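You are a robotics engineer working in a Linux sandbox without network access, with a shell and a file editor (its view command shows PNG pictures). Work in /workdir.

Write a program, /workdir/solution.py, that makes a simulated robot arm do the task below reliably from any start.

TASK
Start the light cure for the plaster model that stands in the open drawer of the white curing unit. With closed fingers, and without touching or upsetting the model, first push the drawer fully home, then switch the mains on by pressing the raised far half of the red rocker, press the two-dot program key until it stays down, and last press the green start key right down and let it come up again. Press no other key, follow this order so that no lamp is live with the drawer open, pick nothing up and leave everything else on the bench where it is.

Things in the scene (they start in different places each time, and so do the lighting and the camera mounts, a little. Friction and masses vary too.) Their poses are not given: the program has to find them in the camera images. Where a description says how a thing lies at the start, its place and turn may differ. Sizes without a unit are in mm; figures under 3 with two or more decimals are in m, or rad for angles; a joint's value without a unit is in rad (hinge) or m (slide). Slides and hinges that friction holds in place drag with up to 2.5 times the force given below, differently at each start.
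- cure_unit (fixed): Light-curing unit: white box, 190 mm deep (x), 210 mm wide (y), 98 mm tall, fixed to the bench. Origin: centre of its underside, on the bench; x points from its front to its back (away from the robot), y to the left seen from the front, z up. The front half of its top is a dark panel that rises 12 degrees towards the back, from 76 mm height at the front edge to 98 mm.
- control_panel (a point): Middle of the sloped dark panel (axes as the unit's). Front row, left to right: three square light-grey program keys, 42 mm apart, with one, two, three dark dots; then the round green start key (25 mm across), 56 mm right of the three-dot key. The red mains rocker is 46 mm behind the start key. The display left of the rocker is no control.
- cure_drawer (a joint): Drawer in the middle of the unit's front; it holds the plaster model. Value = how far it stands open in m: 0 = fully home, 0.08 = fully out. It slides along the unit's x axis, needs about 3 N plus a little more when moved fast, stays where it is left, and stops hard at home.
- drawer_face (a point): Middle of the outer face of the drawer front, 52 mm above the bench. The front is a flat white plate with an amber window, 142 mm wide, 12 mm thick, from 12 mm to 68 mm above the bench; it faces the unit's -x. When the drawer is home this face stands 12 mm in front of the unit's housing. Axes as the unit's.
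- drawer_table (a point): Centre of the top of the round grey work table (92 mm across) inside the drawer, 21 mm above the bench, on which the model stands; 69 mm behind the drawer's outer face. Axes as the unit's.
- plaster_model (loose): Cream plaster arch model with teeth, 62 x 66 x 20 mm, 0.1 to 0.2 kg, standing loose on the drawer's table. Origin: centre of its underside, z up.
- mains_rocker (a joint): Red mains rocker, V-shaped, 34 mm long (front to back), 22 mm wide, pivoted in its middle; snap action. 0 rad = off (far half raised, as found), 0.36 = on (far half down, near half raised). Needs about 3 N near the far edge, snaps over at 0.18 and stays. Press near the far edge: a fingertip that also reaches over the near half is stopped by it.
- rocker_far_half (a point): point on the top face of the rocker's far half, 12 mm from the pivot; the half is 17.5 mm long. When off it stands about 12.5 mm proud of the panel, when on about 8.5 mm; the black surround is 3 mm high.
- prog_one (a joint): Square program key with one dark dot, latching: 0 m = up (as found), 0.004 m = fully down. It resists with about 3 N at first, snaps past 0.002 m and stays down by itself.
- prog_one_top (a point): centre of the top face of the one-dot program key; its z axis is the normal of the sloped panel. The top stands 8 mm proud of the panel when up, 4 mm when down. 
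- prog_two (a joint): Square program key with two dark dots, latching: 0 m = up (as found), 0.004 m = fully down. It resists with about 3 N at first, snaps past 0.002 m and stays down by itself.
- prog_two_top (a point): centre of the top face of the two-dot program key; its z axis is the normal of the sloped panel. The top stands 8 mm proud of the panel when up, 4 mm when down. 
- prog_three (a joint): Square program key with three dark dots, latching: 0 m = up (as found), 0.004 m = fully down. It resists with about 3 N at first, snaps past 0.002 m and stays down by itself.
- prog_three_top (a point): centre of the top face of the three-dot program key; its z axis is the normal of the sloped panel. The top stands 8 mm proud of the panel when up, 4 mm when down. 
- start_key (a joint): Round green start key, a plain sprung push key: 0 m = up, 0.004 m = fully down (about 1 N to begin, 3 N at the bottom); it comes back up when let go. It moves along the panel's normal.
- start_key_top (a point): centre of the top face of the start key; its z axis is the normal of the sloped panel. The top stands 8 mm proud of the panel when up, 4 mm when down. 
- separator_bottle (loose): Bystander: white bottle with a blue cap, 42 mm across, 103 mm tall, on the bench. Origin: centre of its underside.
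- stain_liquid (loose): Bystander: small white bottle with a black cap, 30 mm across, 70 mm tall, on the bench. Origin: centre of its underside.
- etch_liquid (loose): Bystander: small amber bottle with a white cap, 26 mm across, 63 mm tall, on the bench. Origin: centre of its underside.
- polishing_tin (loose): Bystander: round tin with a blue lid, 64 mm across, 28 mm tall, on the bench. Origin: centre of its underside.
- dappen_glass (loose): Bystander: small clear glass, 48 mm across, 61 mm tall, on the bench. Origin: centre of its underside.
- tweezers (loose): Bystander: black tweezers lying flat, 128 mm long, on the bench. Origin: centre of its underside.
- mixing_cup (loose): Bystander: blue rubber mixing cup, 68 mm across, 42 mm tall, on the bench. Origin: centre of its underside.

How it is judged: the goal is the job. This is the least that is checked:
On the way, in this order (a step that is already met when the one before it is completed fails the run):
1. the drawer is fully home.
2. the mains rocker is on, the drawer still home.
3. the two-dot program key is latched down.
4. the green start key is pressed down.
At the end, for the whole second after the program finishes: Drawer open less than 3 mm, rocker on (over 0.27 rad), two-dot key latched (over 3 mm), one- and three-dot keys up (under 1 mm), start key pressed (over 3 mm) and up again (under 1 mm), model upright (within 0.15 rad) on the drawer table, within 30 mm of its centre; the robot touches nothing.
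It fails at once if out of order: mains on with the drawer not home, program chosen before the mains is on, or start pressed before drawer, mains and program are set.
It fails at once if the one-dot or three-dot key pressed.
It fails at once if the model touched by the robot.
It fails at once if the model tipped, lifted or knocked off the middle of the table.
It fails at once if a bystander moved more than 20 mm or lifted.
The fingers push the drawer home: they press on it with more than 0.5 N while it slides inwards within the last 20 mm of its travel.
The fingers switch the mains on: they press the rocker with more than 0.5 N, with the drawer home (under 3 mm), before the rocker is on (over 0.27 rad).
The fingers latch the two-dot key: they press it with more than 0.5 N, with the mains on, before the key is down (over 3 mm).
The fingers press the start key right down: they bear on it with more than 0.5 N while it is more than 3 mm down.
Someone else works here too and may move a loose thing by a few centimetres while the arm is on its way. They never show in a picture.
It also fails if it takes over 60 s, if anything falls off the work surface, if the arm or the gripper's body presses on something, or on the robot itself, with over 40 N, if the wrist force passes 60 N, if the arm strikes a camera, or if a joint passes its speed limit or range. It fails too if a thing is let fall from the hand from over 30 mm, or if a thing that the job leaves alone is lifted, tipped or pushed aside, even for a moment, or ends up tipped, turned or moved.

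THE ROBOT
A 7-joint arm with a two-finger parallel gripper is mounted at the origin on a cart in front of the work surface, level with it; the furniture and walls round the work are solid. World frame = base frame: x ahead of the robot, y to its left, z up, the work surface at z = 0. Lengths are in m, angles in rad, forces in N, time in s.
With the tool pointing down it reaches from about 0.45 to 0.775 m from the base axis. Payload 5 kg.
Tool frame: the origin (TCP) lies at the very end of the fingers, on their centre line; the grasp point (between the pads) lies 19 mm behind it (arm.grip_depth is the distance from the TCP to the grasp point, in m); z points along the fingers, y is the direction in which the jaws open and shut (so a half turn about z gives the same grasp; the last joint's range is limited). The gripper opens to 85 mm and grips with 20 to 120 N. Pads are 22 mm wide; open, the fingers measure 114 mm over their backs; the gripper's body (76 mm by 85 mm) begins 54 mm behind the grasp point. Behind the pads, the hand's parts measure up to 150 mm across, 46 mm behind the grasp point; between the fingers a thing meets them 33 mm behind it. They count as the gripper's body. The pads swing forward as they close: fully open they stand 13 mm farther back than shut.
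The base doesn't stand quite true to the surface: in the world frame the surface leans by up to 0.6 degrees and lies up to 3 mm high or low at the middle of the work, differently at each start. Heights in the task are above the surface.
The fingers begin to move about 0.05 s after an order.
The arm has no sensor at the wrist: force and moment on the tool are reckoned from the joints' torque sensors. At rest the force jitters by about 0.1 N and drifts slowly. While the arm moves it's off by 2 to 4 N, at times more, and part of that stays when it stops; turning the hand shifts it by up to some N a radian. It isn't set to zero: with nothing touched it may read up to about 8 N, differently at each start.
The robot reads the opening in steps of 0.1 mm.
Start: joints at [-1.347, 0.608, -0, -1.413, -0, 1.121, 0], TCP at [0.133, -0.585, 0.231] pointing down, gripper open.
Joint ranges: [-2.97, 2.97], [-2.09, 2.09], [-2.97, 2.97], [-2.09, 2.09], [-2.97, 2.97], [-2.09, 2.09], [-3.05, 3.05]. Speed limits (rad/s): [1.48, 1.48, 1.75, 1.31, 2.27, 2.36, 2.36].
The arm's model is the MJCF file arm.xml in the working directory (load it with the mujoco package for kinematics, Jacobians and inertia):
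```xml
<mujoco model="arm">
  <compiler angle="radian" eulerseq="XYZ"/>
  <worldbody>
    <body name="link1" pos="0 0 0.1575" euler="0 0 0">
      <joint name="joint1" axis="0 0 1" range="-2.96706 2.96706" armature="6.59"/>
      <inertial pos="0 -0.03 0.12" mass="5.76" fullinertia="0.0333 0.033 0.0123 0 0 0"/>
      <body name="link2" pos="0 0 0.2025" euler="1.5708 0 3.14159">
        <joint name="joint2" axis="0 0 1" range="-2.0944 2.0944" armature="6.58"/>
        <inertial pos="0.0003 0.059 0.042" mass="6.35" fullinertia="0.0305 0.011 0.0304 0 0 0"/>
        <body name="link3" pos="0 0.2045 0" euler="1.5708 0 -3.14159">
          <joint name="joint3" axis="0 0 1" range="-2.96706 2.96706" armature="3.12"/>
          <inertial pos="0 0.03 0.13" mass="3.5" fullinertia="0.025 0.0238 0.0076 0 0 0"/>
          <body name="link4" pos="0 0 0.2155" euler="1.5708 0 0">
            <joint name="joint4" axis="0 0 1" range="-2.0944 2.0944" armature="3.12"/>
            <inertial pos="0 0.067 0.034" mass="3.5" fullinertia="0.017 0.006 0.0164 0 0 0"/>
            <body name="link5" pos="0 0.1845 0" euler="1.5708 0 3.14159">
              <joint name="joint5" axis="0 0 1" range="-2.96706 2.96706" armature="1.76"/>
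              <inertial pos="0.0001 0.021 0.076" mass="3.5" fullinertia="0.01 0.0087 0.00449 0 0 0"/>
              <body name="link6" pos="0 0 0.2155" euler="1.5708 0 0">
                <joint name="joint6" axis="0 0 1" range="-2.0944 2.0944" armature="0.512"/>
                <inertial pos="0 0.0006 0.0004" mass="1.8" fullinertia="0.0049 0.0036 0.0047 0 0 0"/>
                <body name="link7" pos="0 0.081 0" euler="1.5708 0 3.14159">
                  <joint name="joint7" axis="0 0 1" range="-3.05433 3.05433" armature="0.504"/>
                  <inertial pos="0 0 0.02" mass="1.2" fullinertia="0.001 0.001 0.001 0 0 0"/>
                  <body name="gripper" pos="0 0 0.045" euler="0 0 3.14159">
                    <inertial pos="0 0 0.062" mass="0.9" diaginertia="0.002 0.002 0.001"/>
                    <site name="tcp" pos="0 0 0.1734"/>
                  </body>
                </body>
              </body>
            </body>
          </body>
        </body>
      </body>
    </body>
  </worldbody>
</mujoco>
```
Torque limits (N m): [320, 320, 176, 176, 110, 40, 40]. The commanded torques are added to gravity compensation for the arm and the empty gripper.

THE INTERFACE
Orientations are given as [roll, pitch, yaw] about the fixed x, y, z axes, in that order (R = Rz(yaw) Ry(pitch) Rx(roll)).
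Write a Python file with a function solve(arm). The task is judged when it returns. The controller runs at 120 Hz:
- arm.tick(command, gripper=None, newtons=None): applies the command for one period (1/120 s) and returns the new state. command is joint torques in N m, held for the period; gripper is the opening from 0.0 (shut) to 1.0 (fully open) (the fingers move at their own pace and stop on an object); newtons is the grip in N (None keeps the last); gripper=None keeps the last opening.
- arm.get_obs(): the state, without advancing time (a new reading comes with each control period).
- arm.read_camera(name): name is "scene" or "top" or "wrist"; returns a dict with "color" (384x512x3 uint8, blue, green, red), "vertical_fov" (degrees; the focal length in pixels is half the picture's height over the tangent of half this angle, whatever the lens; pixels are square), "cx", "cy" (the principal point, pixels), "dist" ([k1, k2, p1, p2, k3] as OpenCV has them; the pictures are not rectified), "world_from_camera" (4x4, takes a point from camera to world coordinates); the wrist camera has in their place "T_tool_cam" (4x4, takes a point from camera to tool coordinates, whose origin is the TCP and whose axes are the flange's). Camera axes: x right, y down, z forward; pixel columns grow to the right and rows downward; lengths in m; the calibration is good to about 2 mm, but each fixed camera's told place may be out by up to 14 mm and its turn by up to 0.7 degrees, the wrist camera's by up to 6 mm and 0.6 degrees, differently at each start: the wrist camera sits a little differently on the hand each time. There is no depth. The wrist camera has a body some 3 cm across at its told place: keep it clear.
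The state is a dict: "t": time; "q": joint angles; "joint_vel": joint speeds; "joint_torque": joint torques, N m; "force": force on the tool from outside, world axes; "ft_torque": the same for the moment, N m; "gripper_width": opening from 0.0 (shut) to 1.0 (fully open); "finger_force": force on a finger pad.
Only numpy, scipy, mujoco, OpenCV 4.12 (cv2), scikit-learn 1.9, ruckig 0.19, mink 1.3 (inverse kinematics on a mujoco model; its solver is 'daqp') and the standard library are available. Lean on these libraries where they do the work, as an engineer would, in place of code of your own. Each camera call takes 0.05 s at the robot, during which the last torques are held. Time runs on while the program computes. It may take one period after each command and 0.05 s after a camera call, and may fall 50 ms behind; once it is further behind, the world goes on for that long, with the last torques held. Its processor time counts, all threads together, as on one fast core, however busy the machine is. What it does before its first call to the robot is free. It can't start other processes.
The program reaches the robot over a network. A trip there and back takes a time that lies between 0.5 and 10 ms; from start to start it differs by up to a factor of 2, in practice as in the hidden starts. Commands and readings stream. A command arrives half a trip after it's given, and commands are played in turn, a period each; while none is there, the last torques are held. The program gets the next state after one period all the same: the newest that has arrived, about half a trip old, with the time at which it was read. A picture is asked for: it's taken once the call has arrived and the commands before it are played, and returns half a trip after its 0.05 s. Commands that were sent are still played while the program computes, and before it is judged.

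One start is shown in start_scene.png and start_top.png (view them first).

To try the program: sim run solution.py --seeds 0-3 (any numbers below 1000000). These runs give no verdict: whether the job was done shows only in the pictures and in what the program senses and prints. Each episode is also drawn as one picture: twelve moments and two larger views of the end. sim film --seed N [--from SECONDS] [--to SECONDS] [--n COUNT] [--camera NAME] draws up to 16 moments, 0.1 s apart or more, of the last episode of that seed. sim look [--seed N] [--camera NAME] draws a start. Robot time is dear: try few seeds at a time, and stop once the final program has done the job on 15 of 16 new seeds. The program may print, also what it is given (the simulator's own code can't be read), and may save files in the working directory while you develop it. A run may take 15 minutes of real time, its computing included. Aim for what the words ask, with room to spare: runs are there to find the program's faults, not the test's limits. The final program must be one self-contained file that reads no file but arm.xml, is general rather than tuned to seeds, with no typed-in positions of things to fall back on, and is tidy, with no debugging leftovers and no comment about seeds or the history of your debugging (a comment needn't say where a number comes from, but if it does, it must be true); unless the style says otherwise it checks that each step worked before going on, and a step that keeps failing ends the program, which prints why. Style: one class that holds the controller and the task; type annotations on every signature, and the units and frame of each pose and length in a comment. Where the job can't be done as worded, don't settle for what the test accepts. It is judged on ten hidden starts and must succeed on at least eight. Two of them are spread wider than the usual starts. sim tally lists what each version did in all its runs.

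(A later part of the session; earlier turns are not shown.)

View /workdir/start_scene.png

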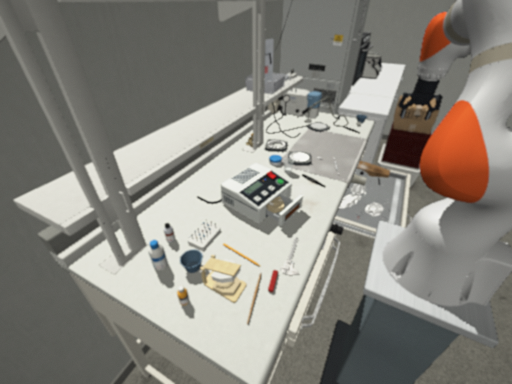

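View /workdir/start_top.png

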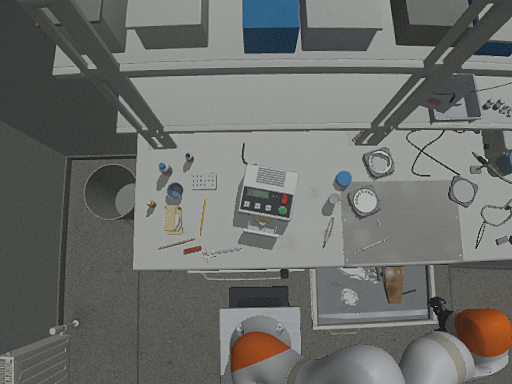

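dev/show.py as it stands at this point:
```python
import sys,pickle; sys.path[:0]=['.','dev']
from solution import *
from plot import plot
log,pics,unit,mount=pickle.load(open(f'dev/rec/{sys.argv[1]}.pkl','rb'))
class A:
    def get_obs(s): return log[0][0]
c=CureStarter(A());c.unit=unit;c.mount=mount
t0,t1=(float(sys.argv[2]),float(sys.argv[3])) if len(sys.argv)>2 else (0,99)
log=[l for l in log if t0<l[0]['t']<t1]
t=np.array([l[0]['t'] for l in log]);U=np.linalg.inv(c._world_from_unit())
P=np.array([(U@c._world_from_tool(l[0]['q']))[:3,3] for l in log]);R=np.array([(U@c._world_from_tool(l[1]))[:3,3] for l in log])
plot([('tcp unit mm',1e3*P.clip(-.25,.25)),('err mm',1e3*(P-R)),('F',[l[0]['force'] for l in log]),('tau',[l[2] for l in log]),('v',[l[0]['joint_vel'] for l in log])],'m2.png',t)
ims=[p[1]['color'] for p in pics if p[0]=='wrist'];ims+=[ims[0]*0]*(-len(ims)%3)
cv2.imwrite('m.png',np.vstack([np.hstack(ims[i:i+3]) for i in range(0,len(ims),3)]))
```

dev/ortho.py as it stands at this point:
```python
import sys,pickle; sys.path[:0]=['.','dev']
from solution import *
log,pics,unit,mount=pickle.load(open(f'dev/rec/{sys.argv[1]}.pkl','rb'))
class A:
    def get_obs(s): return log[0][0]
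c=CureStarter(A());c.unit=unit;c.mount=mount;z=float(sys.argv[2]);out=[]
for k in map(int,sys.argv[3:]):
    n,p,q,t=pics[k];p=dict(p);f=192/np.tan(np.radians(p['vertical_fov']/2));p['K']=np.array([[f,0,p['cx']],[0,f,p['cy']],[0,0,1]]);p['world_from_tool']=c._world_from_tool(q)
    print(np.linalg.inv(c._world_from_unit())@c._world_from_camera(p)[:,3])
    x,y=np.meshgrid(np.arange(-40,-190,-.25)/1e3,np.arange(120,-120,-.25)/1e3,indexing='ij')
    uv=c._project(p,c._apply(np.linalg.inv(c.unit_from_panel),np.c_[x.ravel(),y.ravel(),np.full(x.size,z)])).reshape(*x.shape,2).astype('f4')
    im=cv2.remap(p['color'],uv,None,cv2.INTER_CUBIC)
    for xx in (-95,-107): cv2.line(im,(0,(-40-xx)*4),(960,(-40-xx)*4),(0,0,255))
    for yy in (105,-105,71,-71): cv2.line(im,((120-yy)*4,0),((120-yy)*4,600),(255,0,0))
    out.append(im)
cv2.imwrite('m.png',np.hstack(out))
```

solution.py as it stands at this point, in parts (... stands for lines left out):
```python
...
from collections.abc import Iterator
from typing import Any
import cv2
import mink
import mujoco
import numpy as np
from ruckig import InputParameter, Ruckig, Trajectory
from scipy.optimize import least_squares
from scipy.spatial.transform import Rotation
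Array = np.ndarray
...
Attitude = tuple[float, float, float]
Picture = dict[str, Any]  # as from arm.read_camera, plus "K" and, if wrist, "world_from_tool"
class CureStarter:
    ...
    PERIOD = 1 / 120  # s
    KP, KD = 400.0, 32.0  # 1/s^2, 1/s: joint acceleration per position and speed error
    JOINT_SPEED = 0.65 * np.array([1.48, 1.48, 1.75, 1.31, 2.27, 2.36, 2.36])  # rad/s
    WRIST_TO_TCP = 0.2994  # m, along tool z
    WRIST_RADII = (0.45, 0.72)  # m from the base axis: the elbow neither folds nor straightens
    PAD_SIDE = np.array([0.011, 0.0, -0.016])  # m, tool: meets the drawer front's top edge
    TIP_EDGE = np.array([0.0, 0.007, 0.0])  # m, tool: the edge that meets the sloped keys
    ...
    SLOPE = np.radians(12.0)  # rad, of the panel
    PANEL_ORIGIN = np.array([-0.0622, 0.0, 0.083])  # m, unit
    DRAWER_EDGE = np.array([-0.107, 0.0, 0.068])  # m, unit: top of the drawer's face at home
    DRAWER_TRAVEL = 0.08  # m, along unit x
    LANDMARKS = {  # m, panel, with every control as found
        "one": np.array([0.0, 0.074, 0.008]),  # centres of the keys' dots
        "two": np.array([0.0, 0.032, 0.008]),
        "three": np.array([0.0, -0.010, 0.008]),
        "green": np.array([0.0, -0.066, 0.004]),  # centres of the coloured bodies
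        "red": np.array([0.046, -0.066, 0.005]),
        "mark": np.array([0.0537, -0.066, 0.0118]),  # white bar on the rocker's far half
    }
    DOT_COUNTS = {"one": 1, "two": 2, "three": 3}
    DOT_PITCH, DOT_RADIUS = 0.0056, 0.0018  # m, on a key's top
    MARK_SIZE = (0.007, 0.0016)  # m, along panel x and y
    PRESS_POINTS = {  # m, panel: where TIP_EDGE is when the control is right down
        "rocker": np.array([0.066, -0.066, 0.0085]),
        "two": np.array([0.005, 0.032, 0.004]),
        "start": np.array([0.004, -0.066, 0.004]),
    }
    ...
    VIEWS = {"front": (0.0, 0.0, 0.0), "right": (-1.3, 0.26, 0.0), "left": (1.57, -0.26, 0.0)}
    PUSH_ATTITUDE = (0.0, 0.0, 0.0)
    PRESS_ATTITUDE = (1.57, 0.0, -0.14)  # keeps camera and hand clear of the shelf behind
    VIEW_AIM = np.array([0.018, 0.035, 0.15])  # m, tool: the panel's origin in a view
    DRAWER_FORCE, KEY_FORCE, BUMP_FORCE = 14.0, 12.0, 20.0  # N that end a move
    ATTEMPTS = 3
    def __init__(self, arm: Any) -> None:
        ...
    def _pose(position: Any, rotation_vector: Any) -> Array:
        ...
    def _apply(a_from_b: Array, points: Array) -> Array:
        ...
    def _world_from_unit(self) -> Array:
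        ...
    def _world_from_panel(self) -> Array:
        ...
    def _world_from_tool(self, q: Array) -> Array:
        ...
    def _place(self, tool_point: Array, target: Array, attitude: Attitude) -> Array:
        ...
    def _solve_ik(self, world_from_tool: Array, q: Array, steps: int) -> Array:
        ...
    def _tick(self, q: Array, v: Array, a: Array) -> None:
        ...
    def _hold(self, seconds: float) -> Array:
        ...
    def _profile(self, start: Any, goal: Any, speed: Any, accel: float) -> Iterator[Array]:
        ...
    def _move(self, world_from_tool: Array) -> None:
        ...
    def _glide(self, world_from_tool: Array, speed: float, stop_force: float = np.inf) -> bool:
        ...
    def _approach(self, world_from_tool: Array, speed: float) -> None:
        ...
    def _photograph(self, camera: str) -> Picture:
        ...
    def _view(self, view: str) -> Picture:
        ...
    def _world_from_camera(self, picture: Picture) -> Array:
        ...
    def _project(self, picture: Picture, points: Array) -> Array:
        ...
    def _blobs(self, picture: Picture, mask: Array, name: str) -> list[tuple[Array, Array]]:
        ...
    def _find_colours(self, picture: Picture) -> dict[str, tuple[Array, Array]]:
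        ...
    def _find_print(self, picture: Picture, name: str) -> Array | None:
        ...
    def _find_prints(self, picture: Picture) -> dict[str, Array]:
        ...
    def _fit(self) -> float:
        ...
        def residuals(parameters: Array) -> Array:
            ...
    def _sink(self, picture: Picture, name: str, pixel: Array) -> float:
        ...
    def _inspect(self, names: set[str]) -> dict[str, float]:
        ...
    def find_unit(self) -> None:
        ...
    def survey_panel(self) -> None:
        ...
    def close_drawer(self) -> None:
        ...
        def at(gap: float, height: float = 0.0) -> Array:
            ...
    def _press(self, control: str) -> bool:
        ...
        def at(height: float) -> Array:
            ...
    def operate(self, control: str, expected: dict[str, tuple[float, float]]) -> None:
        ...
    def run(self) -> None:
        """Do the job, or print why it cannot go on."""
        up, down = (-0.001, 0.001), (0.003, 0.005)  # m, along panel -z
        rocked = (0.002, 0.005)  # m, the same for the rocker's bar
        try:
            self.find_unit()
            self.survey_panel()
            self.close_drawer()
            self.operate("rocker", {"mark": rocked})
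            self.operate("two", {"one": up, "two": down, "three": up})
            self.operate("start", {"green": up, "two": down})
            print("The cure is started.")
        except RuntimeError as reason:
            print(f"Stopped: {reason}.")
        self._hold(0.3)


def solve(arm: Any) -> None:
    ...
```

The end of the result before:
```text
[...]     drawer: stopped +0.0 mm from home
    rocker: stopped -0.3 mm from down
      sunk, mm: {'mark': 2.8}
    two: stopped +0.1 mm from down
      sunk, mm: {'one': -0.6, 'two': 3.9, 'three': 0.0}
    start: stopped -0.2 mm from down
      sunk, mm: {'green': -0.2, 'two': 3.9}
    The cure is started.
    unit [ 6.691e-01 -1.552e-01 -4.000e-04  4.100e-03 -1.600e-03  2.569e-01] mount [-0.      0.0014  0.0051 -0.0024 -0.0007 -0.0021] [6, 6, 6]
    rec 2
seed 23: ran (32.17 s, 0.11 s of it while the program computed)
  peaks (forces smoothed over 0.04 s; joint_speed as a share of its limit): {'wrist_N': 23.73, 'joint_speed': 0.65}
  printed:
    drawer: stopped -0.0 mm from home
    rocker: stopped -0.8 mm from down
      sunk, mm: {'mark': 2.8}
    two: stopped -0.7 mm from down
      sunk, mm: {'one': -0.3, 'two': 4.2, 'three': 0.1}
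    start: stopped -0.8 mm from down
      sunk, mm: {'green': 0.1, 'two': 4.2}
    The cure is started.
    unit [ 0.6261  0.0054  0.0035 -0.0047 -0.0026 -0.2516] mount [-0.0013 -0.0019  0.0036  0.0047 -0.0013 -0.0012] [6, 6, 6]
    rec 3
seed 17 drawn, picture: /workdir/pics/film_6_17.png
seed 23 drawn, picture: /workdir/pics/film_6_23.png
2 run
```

```bash
cd /workdir; python - <<'E'
s=open('solution.py').read()
def rep(a,b):
    global s
    assert s.count(a)==1,a
    s=s.replace(a,b)
rep('''        up, down = (-0.001, 0.001), (0.003, 0.005)  # m, along panel -z
        rocked = (0.002, 0.005)  # m, the same for the rocker's bar
''','''        # Ranges of sinking in m, along panel -z, parted midway between a control's two states.
        up, down = (-0.002, 0.002), (0.002, 0.006)
        rocked = (0.0014, 0.005)
        released = (-0.002, 0.001)  # the green body's centre sinks half as far as its top
''')
rep('{"green": up,','{"green": released,')
open('solution.py','w').write(s)
E
sim film --seed 17 --from 9 --to 18 --n 16 --camera wrist;  sim film --seed 23 --from 17 --to 32 --n 16 --camera wrist
```

```text
picture: /workdir/pics/part_1_17.png
picture: /workdir/pics/part_2_23.png
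```

View /workdir/pics/part_1_17.png

View /workdir/pics/part_2_23.png

```bash
cd /workdir; python dev/show.py 3 15 29; cat solution.py; awk 'length>100' solution.py
```

View /workdir/m2.png

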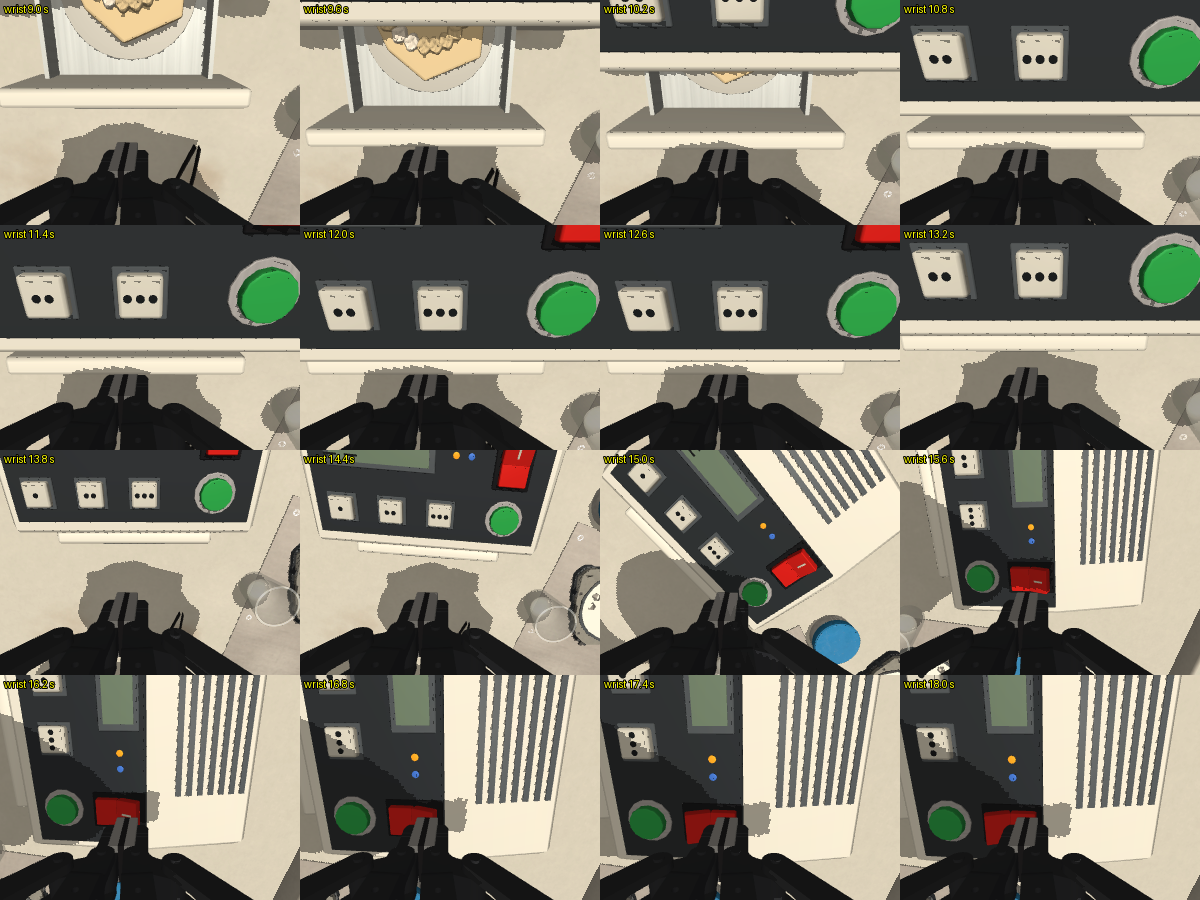

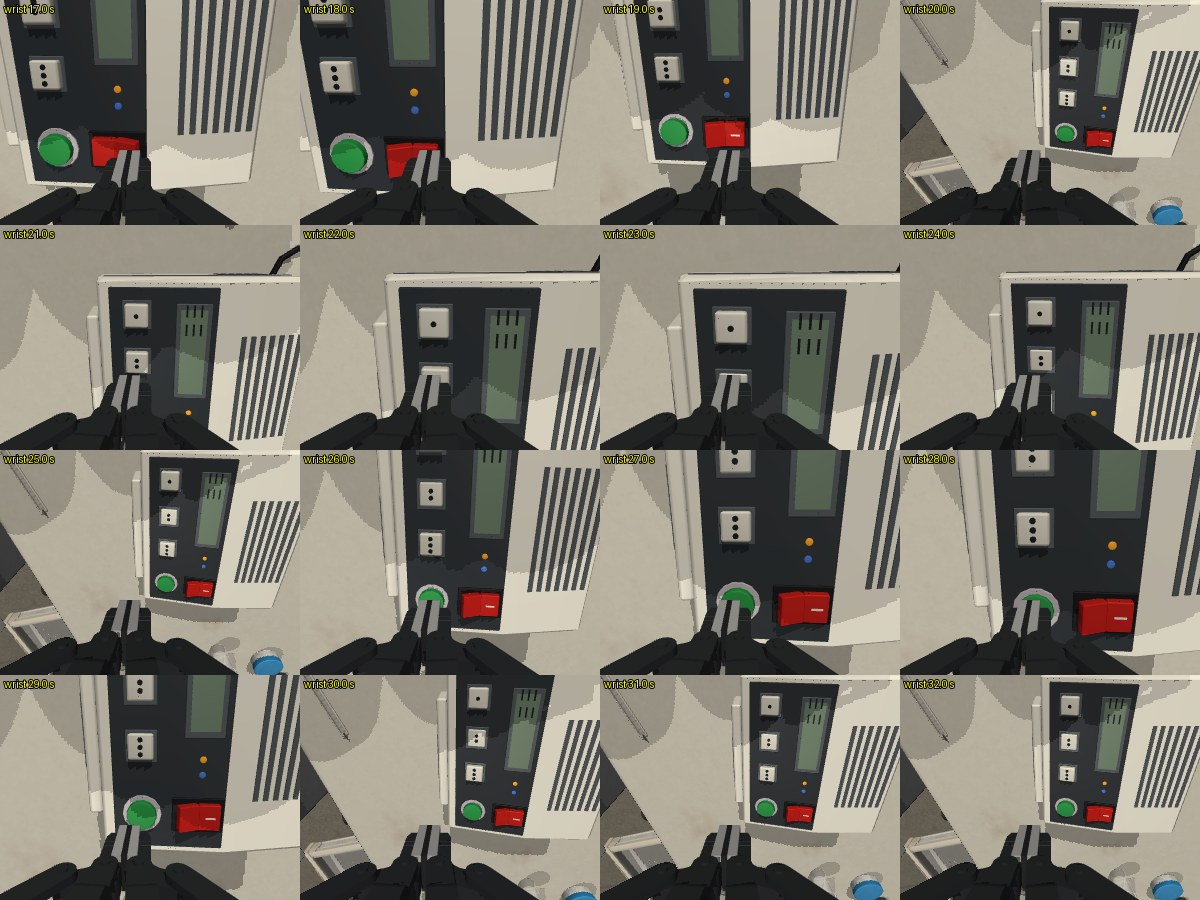

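```text
"""Start the light cure: push the drawer home, then press mains, two-dot key and start.

A fixed camera finds the unit roughly. Three wrist pictures of its panel then give the
unit's pose and the wrist camera's true mounting in one least-squares fit. Each push runs
slowly to a hard stop, and is checked by where it stopped and by how the panel then looks.

Lengths are in m, angles in rad, forces in N, times in s. A pose `a_from_b` is a 4x4 matrix
that takes points from frame b to frame a. Frames:
  world   the robot's base: x ahead, y left, z up.
  tool    at the TCP: z along the fingers, y across the jaws, x towards the wrist camera.
  camera  x right, y down, z forward.
  unit    centre of the unit's underside: x to its back, y left, z up.
  panel   on the sloped panel, where the key row crosses the unit's centre line:
          x up the slope, y left, z the panel's normal.
"""

from collections.abc import Iterator
from typing import Any

import cv2
import mink
import mujoco
import numpy as np
from ruckig import InputParameter, Ruckig, Trajectory
from scipy.optimize import least_squares
from scipy.spatial.transform import Rotation

Array = np.ndarray
# Of the hand, from fingers down and tool x along unit x: rad about unit z, then x, then y.
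Attitude = tuple[float, float, float]
Picture = dict[str, Any]  # as from arm.read_camera, plus "K" and, if wrist, "world_from_tool"


class CureStarter:
    """The arm's controller and the task."""

    # Arm.
    PERIOD = 1 / 120  # s
    KP, KD = 400.0, 32.0  # 1/s^2, 1/s: joint acceleration per position and speed error
    JOINT_SPEED = 0.65 * np.array([1.48, 1.48, 1.75, 1.31, 2.27, 2.36, 2.36])  # rad/s
    WRIST_TO_TCP = 0.2994  # m, along tool z
    WRIST_RADII = (0.45, 0.72)  # m from the base axis: the elbow neither folds nor straightens
    PAD_SIDE = np.array([0.011, 0.0, -0.016])  # m, tool: meets the drawer front's top edge
    TIP_EDGE = np.array([0.0, 0.007, 0.0])  # m, tool: the edge that meets the sloped keys

    # Unit.
    SLOPE = np.radians(12.0)  # rad, of the panel
    PANEL_ORIGIN = np.array([-0.0622, 0.0, 0.083])  # m, unit
    DRAWER_EDGE = np.array([-0.107, 0.0, 0.068])  # m, unit: top of the drawer's face at home
    DRAWER_TRAVEL = 0.08  # m, along unit x
    LANDMARKS = {  # m, panel, with every control as found
        "one": np.array([0.0, 0.074, 0.008]),  # centres of the keys' dots
        "two": np.array([0.0, 0.032, 0.008]),
        "three": np.array([0.0, -0.010, 0.008]),
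        "green": np.array([0.0, -0.066, 0.004]),  # centres of the coloured bodies
        "red": np.array([0.046, -0.066, 0.005]),
        "mark": np.array([0.0537, -0.066, 0.0118]),  # white bar on the rocker's far half
    }
    DOT_COUNTS = {"one": 1, "two": 2, "three": 3}
    DOT_PITCH, DOT_RADIUS = 0.0056, 0.0018  # m, on a key's top
    MARK_SIZE = (0.007, 0.0016)  # m, along panel x and y
    PRESS_POINTS = {  # m, panel: where TIP_EDGE is when the control is right down
        "rocker": np.array([0.066, -0.066, 0.0085]),
        "two": np.array([0.005, 0.032, 0.004]),
        "start": np.array([0.004, -0.066, 0.004]),
    }

    # Task.
    VIEWS = {"front": (0.0, 0.0, 0.0), "right": (-1.3, 0.26, 0.0), "left": (1.57, -0.26, 0.0)}
    PUSH_ATTITUDE = (0.0, 0.0, 0.0)
    PRESS_ATTITUDE = (1.57, 0.0, -0.14)  # keeps camera and hand clear of the shelf behind
    VIEW_AIM = np.array([0.018, 0.035, 0.15])  # m, tool: the panel's origin in a view
    DRAWER_FORCE, KEY_FORCE, BUMP_FORCE = 14.0, 12.0, 20.0  # N that end a move
    ATTEMPTS = 3

    def __init__(self, arm: Any) -> None:
        self.arm = arm
        self.model = mujoco.MjModel.from_xml_path("arm.xml")
        self.model.opt.gravity[:] = 0.0  # the robot adds gravity compensation itself
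        self.model.opt.disableflags |= mujoco.mjtDisableBit.mjDSBL_CONSTRAINT
        self.data = mujoco.MjData(self.model)
        self.configuration = mink.Configuration(self.model)
        self.tool_task = mink.FrameTask("tcp", "site", position_cost=1.0, orientation_cost=0.3)
        self.elbow_task = mink.PostureTask(self.model, cost=[0, 0, 0.05, 0, 0, 0, 0])
        self.elbow_task.set_target(np.zeros(7))
        self.limits = [mink.ConfigurationLimit(self.model, min_distance_from_limits=0.03)]

        self.unit_from_panel = self._pose(self.PANEL_ORIGIN, [0.0, -self.SLOPE, 0.0])
        self.unit = np.zeros(6)  # position (m) and rotation vector (rad) of the unit, world
        self.mount = np.zeros(6)  # the same for the true wrist camera, in its told frame
        self.sightings: dict[str, tuple[Picture, dict[str, Array]]] = {}  # landmark pixels by view

        self.state = arm.get_obs()
        self.q_ref = np.array(self.state["q"])  # rad
        self.v_ref = np.zeros(7)  # rad/s

    # ---------------------------------------------------------------- geometry

    @staticmethod
    def _pose(position: Any, rotation_vector: Any) -> Array:
        """Pose from a position (m) and a rotation vector (rad), both in the parent frame."""
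        pose = np.eye(4)
        pose[:3, :3] = Rotation.from_rotvec(rotation_vector).as_matrix()
        pose[:3, 3] = position
        return pose

    @staticmethod
    def _apply(a_from_b: Array, points: Array) -> Array:
        """Points (m) in frame a, given in frame b."""
        return points @ a_from_b[:3, :3].T + a_from_b[:3, 3]

    def _world_from_unit(self) -> Array:
        return self._pose(self.unit[:3], self.unit[3:])

    def _world_from_panel(self) -> Array:
        return self._world_from_unit() @ self.unit_from_panel

    def _world_from_tool(self, q: Array) -> Array:
        """The tool's pose at joint angles q (rad)."""
        self.configuration.update(q)
        return self.configuration.get_transform_frame_to_world("tcp", "site").as_matrix()

    def _place(self, tool_point: Array, target: Array, attitude: Attitude) -> Array:
        """world_from_tool that puts tool_point (m, tool) on target (m, world).

        Very near to the base or far from it, the hand leans as much as the elbow needs.
        """
        turn, roll, pitch = attitude
        tilt = Rotation.from_euler("xyz", [roll, pitch, self.unit[5]])
        rotation = tilt * Rotation.from_euler("xz", [np.pi, turn])
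        wrist = target - rotation.apply(tool_point + [0.0, 0.0, self.WRIST_TO_TCP])  # m, world
        radius = np.hypot(wrist[0], wrist[1])
        lean = np.arctan2(np.clip(radius, *self.WRIST_RADII) - radius, wrist[2] - target[2])
        axis = np.array([-wrist[1], wrist[0], 0.0]) / radius
        rotation = Rotation.from_rotvec(lean * axis) * rotation
        return self._pose(target - rotation.apply(tool_point), rotation.as_rotvec())

    def _solve_ik(self, world_from_tool: Array, q: Array, steps: int) -> Array:
        """Joint angles (rad) for a tool pose, sought from q (rad)."""
        self.configuration.update(q)
        self.tool_task.set_target(mink.SE3.from_matrix(world_from_tool))
        tasks = [self.tool_task, self.elbow_task]
        for _ in range(steps):
            step = mink.solve_ik(self.configuration, tasks, 1.0, "daqp", 1e-5, limits=self.limits)
            self.configuration.integrate_inplace(step / max(1.0, np.abs(step).max() / 0.3), 1.0)
        return self.configuration.q.copy()

    # ---------------------------------------------------------------- control

    def _tick(self, q: Array, v: Array, a: Array) -> None:
        """Track joint angles, speeds and accelerations (rad, s) for a period, fingers shut."""
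        self.data.qpos[:] = self.state["q"]
        self.data.qvel[:] = v
        # The reading is about a period old, so it is compared with the previous reference.
        self.data.qacc[:] = (
            a
            + self.KP * (self.q_ref - self.state["q"])
            + self.KD * (self.v_ref - self.state["joint_vel"])
        )
        mujoco.mj_inverse(self.model, self.data)
        self.q_ref, self.v_ref = q, v
        self.state = self.arm.tick(self.data.qfrc_inverse.copy(), gripper=0.0)

    def _hold(self, seconds: float) -> Array:
        """Stand still; returns the mean force on the tool (N, world)."""
        forces = []
        for _ in range(round(seconds / self.PERIOD)):
            self._tick(self.q_ref, np.zeros(7), np.zeros(7))
            forces.append(self.state["force"])
        return np.mean(forces, axis=0)

    def _profile(self, start: Any, goal: Any, speed: Any, accel: float) -> Iterator[Array]:
        """Position, speed and acceleration in each period of a smooth rest-to-rest move."""
        dofs = len(start)
        request = InputParameter(dofs)
        request.current_position, request.target_position = list(start), list(goal)
        request.max_velocity = list(speed)
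        request.max_acceleration, request.max_jerk = [accel] * dofs, [8 * accel] * dofs
        trajectory = Trajectory(dofs)
        Ruckig(dofs).calculate(request, trajectory)
        for t in np.arange(self.PERIOD, trajectory.duration + self.PERIOD, self.PERIOD):
            yield np.array(trajectory.at_time(min(t, trajectory.duration)))

    def _move(self, world_from_tool: Array) -> None:
        """Joint move to a tool pose, for use above everything on the bench."""
        guess = self.q_ref.copy()
        guess[0] = np.arctan2(world_from_tool[1, 3], world_from_tool[0, 3])
        goal = self._solve_ik(world_from_tool, guess, steps=25)
        if np.abs(self._world_from_tool(goal) - world_from_tool).max() > 0.002:
            raise RuntimeError("the unit is out of the arm's reach")
        for q, v, a in self._profile(self.q_ref, goal, self.JOINT_SPEED, 3.0):
            self._tick(q, v, a)

    def _glide(self, world_from_tool: Array, speed: float, stop_force: float = np.inf) -> bool:
        """Straight move (m/s) to a tool pose; True if stop_force (N) against it ended it."""
        unloaded = self._hold(0.05)
        start = mink.SE3.from_matrix(self._world_from_tool(self.q_ref))
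        goal = mink.SE3.from_matrix(world_from_tool)
        offset = goal.translation() - start.translation()  # m, world
        length = np.linalg.norm(offset)
        for (distance,), _, _ in self._profile([0.0], [length], [speed], 0.6):
            pose = start.interpolate(goal, np.clip(distance / length, 0.0, 1.0)).as_matrix()
            pose[:3, 3] = start.translation() + offset * distance / length
            q = self._solve_ik(pose, self.q_ref, steps=2)
            v = (q - self.q_ref) / self.PERIOD
            self._tick(q, v, np.clip((v - self.v_ref) / self.PERIOD, -4.0, 4.0))
            if (unloaded - self.state["force"]) @ offset / length > stop_force:
                return True
        return False

    def _approach(self, world_from_tool: Array, speed: float) -> None:
        """Straight move (m/s) that should meet nothing solid; backs out and gives up if so."""
        start = self._world_from_tool(self.q_ref)
        if self._glide(world_from_tool, speed, self.BUMP_FORCE):
            self._glide(start, speed)
            raise RuntimeError("the fingers met something solid on their way")

    # ---------------------------------------------------------------- vision

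    def _photograph(self, camera: str) -> Picture:
        self._hold(0.15)
        picture = dict(self.arm.read_camera(camera))
        focal = picture["color"].shape[0] / 2 / np.tan(np.radians(picture["vertical_fov"]) / 2)
        picture["K"] = np.array([[focal, 0, picture["cx"]], [0, focal, picture["cy"]], [0, 0, 1]])
        if camera == "wrist":
            picture["world_from_tool"] = self._world_from_tool(self.state["q"])
        self.state = self.arm.get_obs()
        return picture

    def _view(self, view: str) -> Picture:
        """Take a wrist picture of the panel from one of VIEWS."""
        self._move(self._place(self.VIEW_AIM, self._world_from_panel()[:3, 3], self.VIEWS[view]))
        return self._photograph("wrist")

    def _world_from_camera(self, picture: Picture) -> Array:
        if "world_from_tool" not in picture:
            return picture["world_from_camera"]
        correction = self._pose(self.mount[:3], self.mount[3:])
        return picture["world_from_tool"] @ picture["T_tool_cam"] @ correction

    def _project(self, picture: Picture, points: Array) -> Array:
        """Pixels of points (m, panel)."""
        pose = np.linalg.solve(self._world_from_camera(picture), self._world_from_panel())
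        pixels, _ = cv2.projectPoints(
            self._apply(pose, points), np.zeros(3), np.zeros(3), picture["K"], picture["dist"]
        )
        return pixels[:, 0]

    def _blobs(self, picture: Picture, mask: Array, name: str) -> list[tuple[Array, Array]]:
        """Pixel and place (m, world; at the landmark's height) of each key-sized blob."""
        height = self._apply(self.unit_from_panel, self.LANDMARKS[name])[2]  # m, world
        camera = self._world_from_camera(picture)
        _, _, stats, centres = cv2.connectedComponentsWithStats(mask.astype(np.uint8))
        blobs = []
        for area, pixel in zip(stats[1:, cv2.CC_STAT_AREA], centres[1:]):
            point = cv2.undistortPoints(pixel[None, None], picture["K"], picture["dist"])[0, 0]
            ray = camera[:3, :3] @ np.append(point, 1.0)
            depth = (height - camera[2, 3]) / ray[2]  # m, along camera z
            if depth > 0 and 1.2e-4 < area * (depth / picture["K"][0, 0]) ** 2 < 1.8e-3:  # m^2
                blobs.append((pixel, camera[:3, 3] + depth * ray))
        return blobs

    def _find_colours(self, picture: Picture) -> dict[str, tuple[Array, Array]]:
        """The green and red blobs that lie as far apart as start key and rocker, if any."""
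        hue, saturation, value = cv2.split(cv2.cvtColor(picture["color"], cv2.COLOR_BGR2HSV))
        vivid = (saturation > 100) & (value > 40)
        greens = self._blobs(picture, vivid & (hue > 50) & (hue < 85), "green")
        reds = self._blobs(picture, vivid & ((hue < 9) | (hue > 170)), "red")
        spacing = np.linalg.norm(self.LANDMARKS["red"] - self.LANDMARKS["green"])  # m
        best, least = {}, 0.012  # m, allowed error of the spacing
        for green in greens:
            for red in reds:
                error = abs(np.linalg.norm(red[1] - green[1]) - spacing)
                if error < least:
                    best, least = {"green": green, "red": red}, error
        return best

    def _find_print(self, picture: Picture, name: str) -> Array | None:
        """Pixel of a key's dots or the rocker's bar, matched near its expected place."""
        step = 0.0002  # m per pixel of the rectified patch, whose rows run along panel x
        x, y = np.mgrid[-30:31, -45:46] * step
        if name == "mark":
            template = (abs(x) < self.MARK_SIZE[0] / 2) & (abs(y) < self.MARK_SIZE[1] / 2)
        else:
            count = self.DOT_COUNTS[name]
            dots = (np.arange(count) - (count - 1) / 2) * self.DOT_PITCH
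            template = np.any([np.hypot(x, y - dot) < self.DOT_RADIUS for dot in dots], axis=0)
        template = cv2.GaussianBlur(template.astype(np.float32), (0, 0), 2.0)

        # Small-scale contrast of the log brightness ignores the lighting and broad shadows.
        brightness = np.log(picture["color"][..., 1].astype(np.float32) + 10.0)
        operation = cv2.MORPH_TOPHAT if name == "mark" else cv2.MORPH_BLACKHAT
        contrast = cv2.morphologyEx(brightness, operation, np.ones((9, 9), np.uint8))

        reach = 50  # patch pixels searched to each side
        half = (np.array(template.shape) // 2 + reach) * step  # m, along panel x and y
        signs = np.array([[-1, -1], [-1, 1], [1, 1], [1, -1]])
        corners = self.LANDMARKS[name] + np.column_stack([signs * half, np.zeros(4)])
        patch_corners = np.float32((signs + 1) * half / step)[:, ::-1].copy()
        picture_from_patch = cv2.getPerspectiveTransform(
            patch_corners, np.float32(self._project(picture, corners))
        )
        size = (template.shape[1] + 2 * reach, template.shape[0] + 2 * reach)
        patch = cv2.warpPerspective(
            contrast, picture_from_patch, size, flags=cv2.INTER_LINEAR | cv2.WARP_INVERSE_MAP
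        )
        _, score, _, peak = cv2.minMaxLoc(cv2.matchTemplate(patch, template, cv2.TM_CCOEFF_NORMED))
        if score < 0.7:
            return None
        centre = np.add(peak, np.array(template.shape[::-1]) // 2).astype(float)
        return cv2.perspectiveTransform(centre[None, None], picture_from_patch)[0, 0]

    def _find_prints(self, picture: Picture) -> dict[str, Array]:
        """Pixels of those printed landmarks that can be made out."""
        found = {name: self._find_print(picture, name) for name in (*self.DOT_COUNTS, "mark")}
        return {name: pixel for name, pixel in found.items() if pixel is not None}

    def _fit(self) -> float:
        """Fit the unit's pose and the camera's mount to the sightings; returns RMS pixels."""
        spread = np.array([1, 1, 0.003, 0.007, 0.007, 1] + [0.004] * 3 + [0.007] * 3)  # m, rad

        def residuals(parameters: Array) -> Array:
            self.unit, self.mount = parameters[:6].copy(), parameters[6:].copy()
            errors = []
            for picture, pixels in self.sightings.values():
                points = np.array([self.LANDMARKS[name] for name in pixels])
                noise = [[1.0 if name in ("green", "red") else 0.3] for name in pixels]  # pixels
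                errors.append((self._project(picture, points) - list(pixels.values())) / noise)
            return np.concatenate([np.vstack(errors).ravel(), parameters / spread])

        start = np.concatenate([self.unit, self.mount])
        result = least_squares(
            residuals, start, loss="soft_l1", x_scale=0.01, ftol=1e-4, max_nfev=20
        )
        return 0.3 * float(np.sqrt(np.mean(residuals(result.x)[: -len(spread)] ** 2)))

    def _sink(self, picture: Picture, name: str, pixel: Array) -> float:
        """How far (m, along panel -z) a landmark seen at a pixel lies below its modelled place."""
        shift = np.array([0.0, 0.0, -0.001])  # m, panel
        up, down = self._project(picture, self.LANDMARKS[name] + [0 * shift, shift])
        return float(-shift[2] * (pixel - up) @ (down - up) / np.sum((down - up) ** 2))

    def _inspect(self, names: set[str]) -> dict[str, float]:
        """How far (m, along panel -z) each named landmark has sunk since the survey."""
        sunk: dict[str, float] = {}
        for view in ("left", "right"):
            picture = self._view(view)
            pixels = {name: blob[0] for name, blob in self._find_colours(picture).items()}
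            pixels |= self._find_prints(picture)
            old_picture, old_pixels = self.sightings[view]
            for name in (names & pixels.keys()) - sunk.keys():
                sunk[name] = self._sink(picture, name, pixels[name])
                if name in old_pixels:
                    sunk[name] -= self._sink(old_picture, name, old_pixels[name])
            if sunk.keys() == names:
                return sunk
        raise RuntimeError(f"cannot make out {sorted(names - sunk.keys())} to check the press")

    # ---------------------------------------------------------------- task

    def find_unit(self) -> None:
        """Rough pose of the unit from a fixed camera."""
        for camera in ("top", "scene") * self.ATTEMPTS:
            blobs = self._find_colours(self._photograph(camera))
            if blobs:
                green, red = blobs["green"][1], blobs["red"][1]  # m, world
                self.unit[5] = np.arctan2(red[1] - green[1], red[0] - green[0])
                placed = self._apply(self._world_from_panel(), self.LANDMARKS["green"])  # m, world
                self.unit[:2] += (green - placed)[:2]
                return
        raise RuntimeError("no fixed camera shows the start key and the rocker")

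    def survey_panel(self) -> None:
        """Exact pose of the unit, and mount of the wrist camera, from all VIEWS."""
        for _ in range(self.ATTEMPTS):
            self.sightings = {}
            for view in self.VIEWS:
                picture = self._view(view)
                pixels = {name: blob[0] for name, blob in self._find_colours(picture).items()}
                if not pixels:
                    break
                self.sightings[view] = (picture, pixels)
                self._fit()  # brings the printed landmarks within reach of the search
                self._hold(0.03)
                pixels |= self._find_prints(picture)
                error = self._fit()
                if len(pixels) < 4:
                    break
            else:
                if error < 0.6:
                    return
        raise RuntimeError("the wrist pictures do not match the control panel")

    def close_drawer(self) -> None:
        """Push the drawer with the side of the pads until it stops hard at home."""
        world_from_unit = self._world_from_unit()

        def at(gap: float, height: float = 0.0) -> Array:
            """world_from_tool `gap` before and `height` above DRAWER_EDGE (m, unit axes)."""
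            target = self._apply(world_from_unit, self.DRAWER_EDGE + [-gap, 0.0, height])
            return self._place(self.PAD_SIDE, target, self.PUSH_ATTITUDE)

        clear = self.DRAWER_TRAVEL + 0.012  # m: in front of the drawer however far out it is
        self._move(at(clear, height=0.08))
        self._approach(at(clear), speed=0.12)
        self._approach(at(0.008), speed=0.04)
        for _ in range(self.ATTEMPTS):
            stopped = self._glide(at(-0.018), 0.012, self.DRAWER_FORCE)
            self._hold(0.15)
            pad = self._apply(self._world_from_tool(self.state["q"]), self.PAD_SIDE)  # m, world
            gap = self.DRAWER_EDGE[0] - self._apply(np.linalg.inv(world_from_unit), pad)[0]  # m
            print(f"drawer: {'stopped' if stopped else 'no stop'} {1000 * gap:+.1f} mm from home")
            self._glide(at(max(gap, 0.0) + 0.015), 0.06)
            if stopped and abs(gap) < 0.0025:
                self._approach(at(0.015, height=0.1), speed=0.2)
                return
        raise RuntimeError("the drawer does not stop at home")

    def _press(self, control: str) -> bool:
        """Press a control along the panel's normal; True if it stopped at its full depth."""
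        world_from_panel = self._world_from_panel()
        bottom = self.PRESS_POINTS[control]

        def at(height: float) -> Array:
            """world_from_tool `height` (m, panel z) above the control's lowest place."""
            target = self._apply(world_from_panel, bottom + [0.0, 0.0, height])
            return self._place(self.TIP_EDGE, target, self.PRESS_ATTITUDE)

        self._move(at(0.045))
        self._approach(at(0.011), speed=0.1)
        stopped = self._glide(at(-0.008), 0.012, self.KEY_FORCE)
        self._hold(0.25)
        tip = self._apply(self._world_from_tool(self.state["q"]), self.TIP_EDGE)  # m, world
        short = self._apply(np.linalg.inv(world_from_panel), tip)[2] - bottom[2]  # m
        print(f"{control}: {'stopped' if stopped else 'no stop'} {1000 * short:+.1f} mm from down")
        self._glide(at(0.045), 0.08)
        return stopped and abs(short) < 0.002

    def operate(self, control: str, expected: dict[str, tuple[float, float]]) -> None:
        """Press a control until each landmark has sunk by its expected range (m, panel -z)."""
        for _ in range(self.ATTEMPTS):
            bottomed = self._press(control)
            sunk = self._inspect(set(expected))
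            print("  sunk, mm:", {name: round(1000 * sunk[name], 1) for name in expected})
            if bottomed and all(low < sunk[name] < high for name, (low, high) in expected.items()):
                return
        raise RuntimeError(f"pressing '{control}' does not leave the panel as it should be")

    def run(self) -> None:
        """Do the job, or print why it cannot go on."""
        # Ranges of sinking in m, along panel -z, parted midway between a control's two states.
        up, down = (-0.002, 0.002), (0.002, 0.006)
        rocked = (0.0014, 0.005)
        released = (-0.002, 0.001)  # the green body's centre sinks half as far as its top
        try:
            self.find_unit()
            self.survey_panel()
            self.close_drawer()
            self.operate("rocker", {"mark": rocked})
            self.operate("two", {"one": up, "two": down, "three": up})
            self.operate("start", {"green": released, "two": down})
            print("The cure is started.")
        except RuntimeError as reason:
            print(f"Stopped: {reason}.")
        self._hold(0.3)


def solve(arm: Any) -> None:
    CureStarter(arm).run()
```

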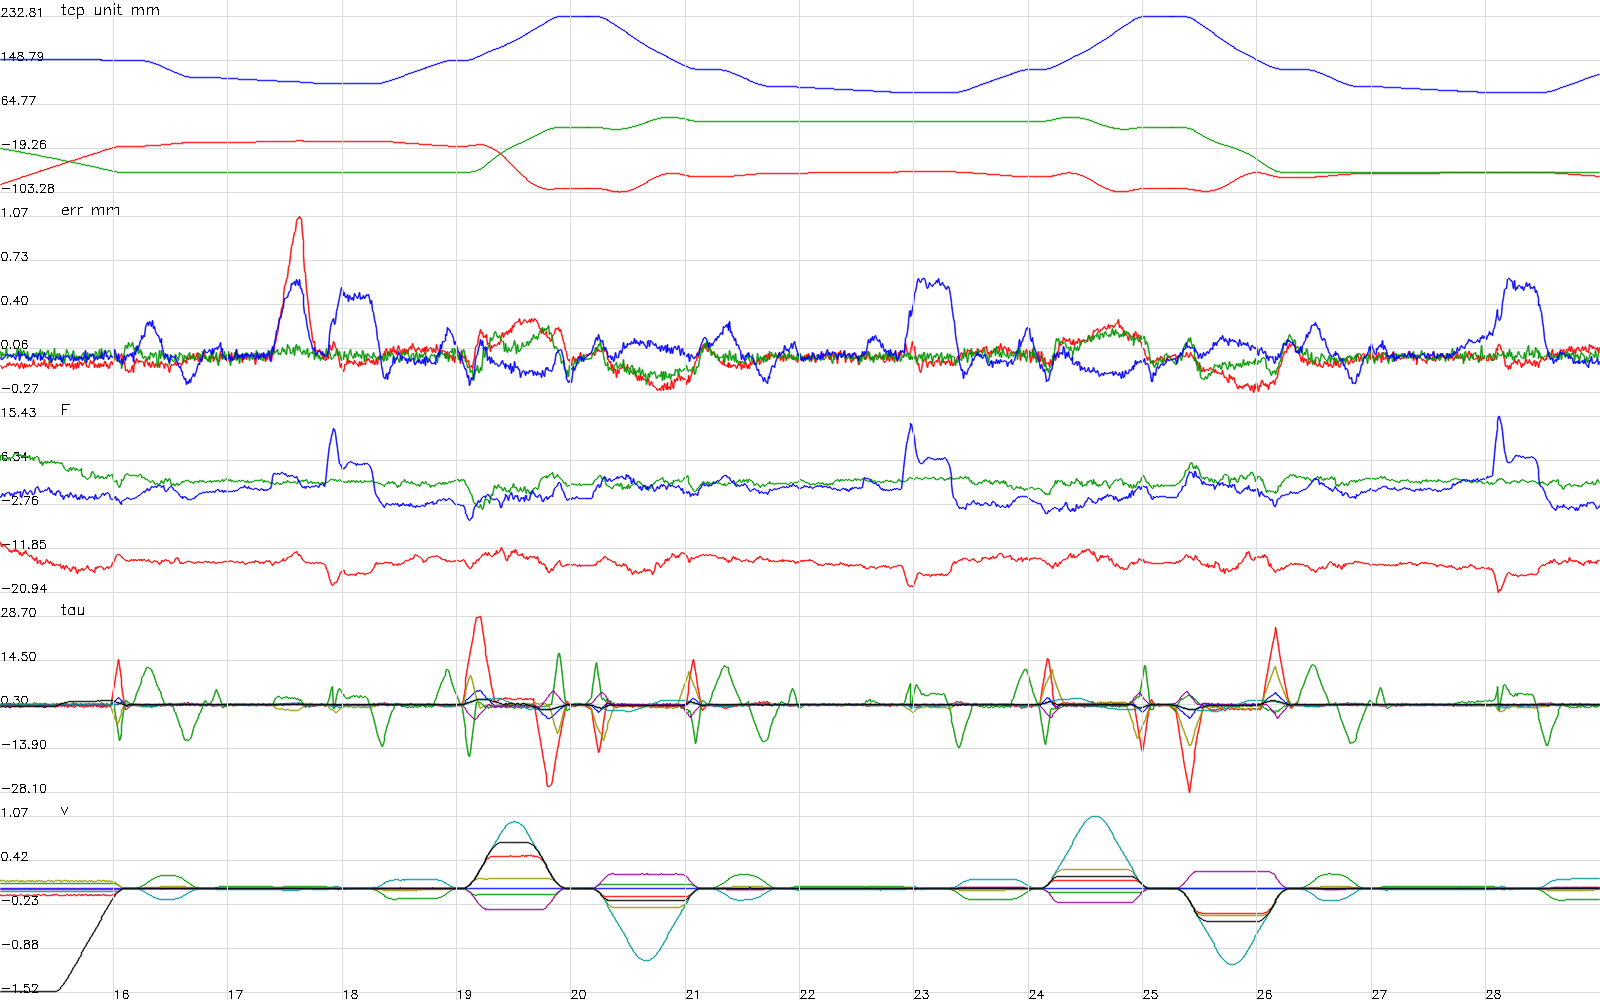

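```bash
cd /workdir; sed -i 's/(-40,-190,-.25)/(-40,-140,-.25)/' dev/ortho.py; for r in 1 2 3; do python dev/ortho.py $r 0.068 3 6; cp m.png dev/o$r.png; done; python -c "
import cv2,numpy as np
cv2.imwrite('m.png',np.vstack([cv2.imread(f'dev/o{r}.png') for r in (1,2,3)]))"
sim film --seed 17 --from 11.0 --to 12.4 --n 4 --camera scene
python - <<'E'
import sys,pickle; sys.path[:0]=['.','dev']
from solution import *
np.set_printoptions(precision=1,suppress=True)
for r in (1,2,3):
    log,pics,unit,mount=pickle.load(open(f'dev/rec/{r}.pkl','rb'))
    class A:
        def get_obs(s): return log[0][0]
    c=CureStarter(A());c.unit=unit;c.mount=mount
    n,p,q,t=pics[1];p=dict(p);f=192/np.tan(np.radians(p['vertical_fov']/2));p['K']=np.array([[f,0,p['cx']],[0,f,p['cy']],[0,0,1]])
    for tt in (10.2,12.0):
        o=min(log,key=lambda l:abs(l[0]['t']-tt))[0];T=p['world_from_tool']=c._world_from_tool(o['q'])
        W=np.linalg.inv(c._world_from_panel())
        print(r,tt,p['T_tool_cam'][:3,3]*1e3,p['vertical_fov'],'tip,padside',c._project(p,c._apply(W@T,np.array([[.011,0,0],[.011,0,-.016]])))[:,1],'housing',c._project(p,c._apply(np.linalg.inv(c.unit_from_panel),np.array([[-.095,0,.076]])))[:,1],1e3*(np.linalg.inv(c._world_from_unit())@T)[:3,3])
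E
```

View /workdir/m.png

```text
[-0.0785256   0.13058665  0.35235001  1.        ]
[-0.07815627  0.13121953  0.34914456  1.        ]
[-0.08209476  0.12993979  0.3475934   1.        ]
[-0.0821419   0.13012653  0.34621162  1.        ]
[-0.08293879  0.13175067  0.34637834  1.        ]
[-0.0831252   0.13156936  0.34674717  1.        ]
picture: /workdir/pics/part_3_17.png
1 10.2 [  77.9   14.5 -142.4] 48.4104670323141 tip,padside [249.5 270.6] housing [162.8] [-145.5    0.6   52.5]
1 12.0 [  77.9   14.5 -142.4] 48.4104670323141 tip,padside [249.5 270.6] housing [248.8] [-118.3    0.5   52.1]
2 10.2 [  77.9   14.5 -142.4] 48.4104670323141 tip,padside [243.9 265.1] housing [116.6] [-154.5    0.1   52.1]
2 12.0 [  77.9   14.5 -142.4] 48.4104670323141 tip,padside [243.9 265.1] housing [241.2] [-118.3    0.3   52.1]
3 10.2 [  77.9   14.5 -142.4] 48.4104670323141 tip,padside [255.7 277.5] housing [95.5] [-165.4   -0.2   52.4]
3 12.0 [  77.9   14.5 -142.4] 48.4104670323141 tip,padside [255.7 277.5] housing [250.4] [-119.7    0.2   52.1]
```

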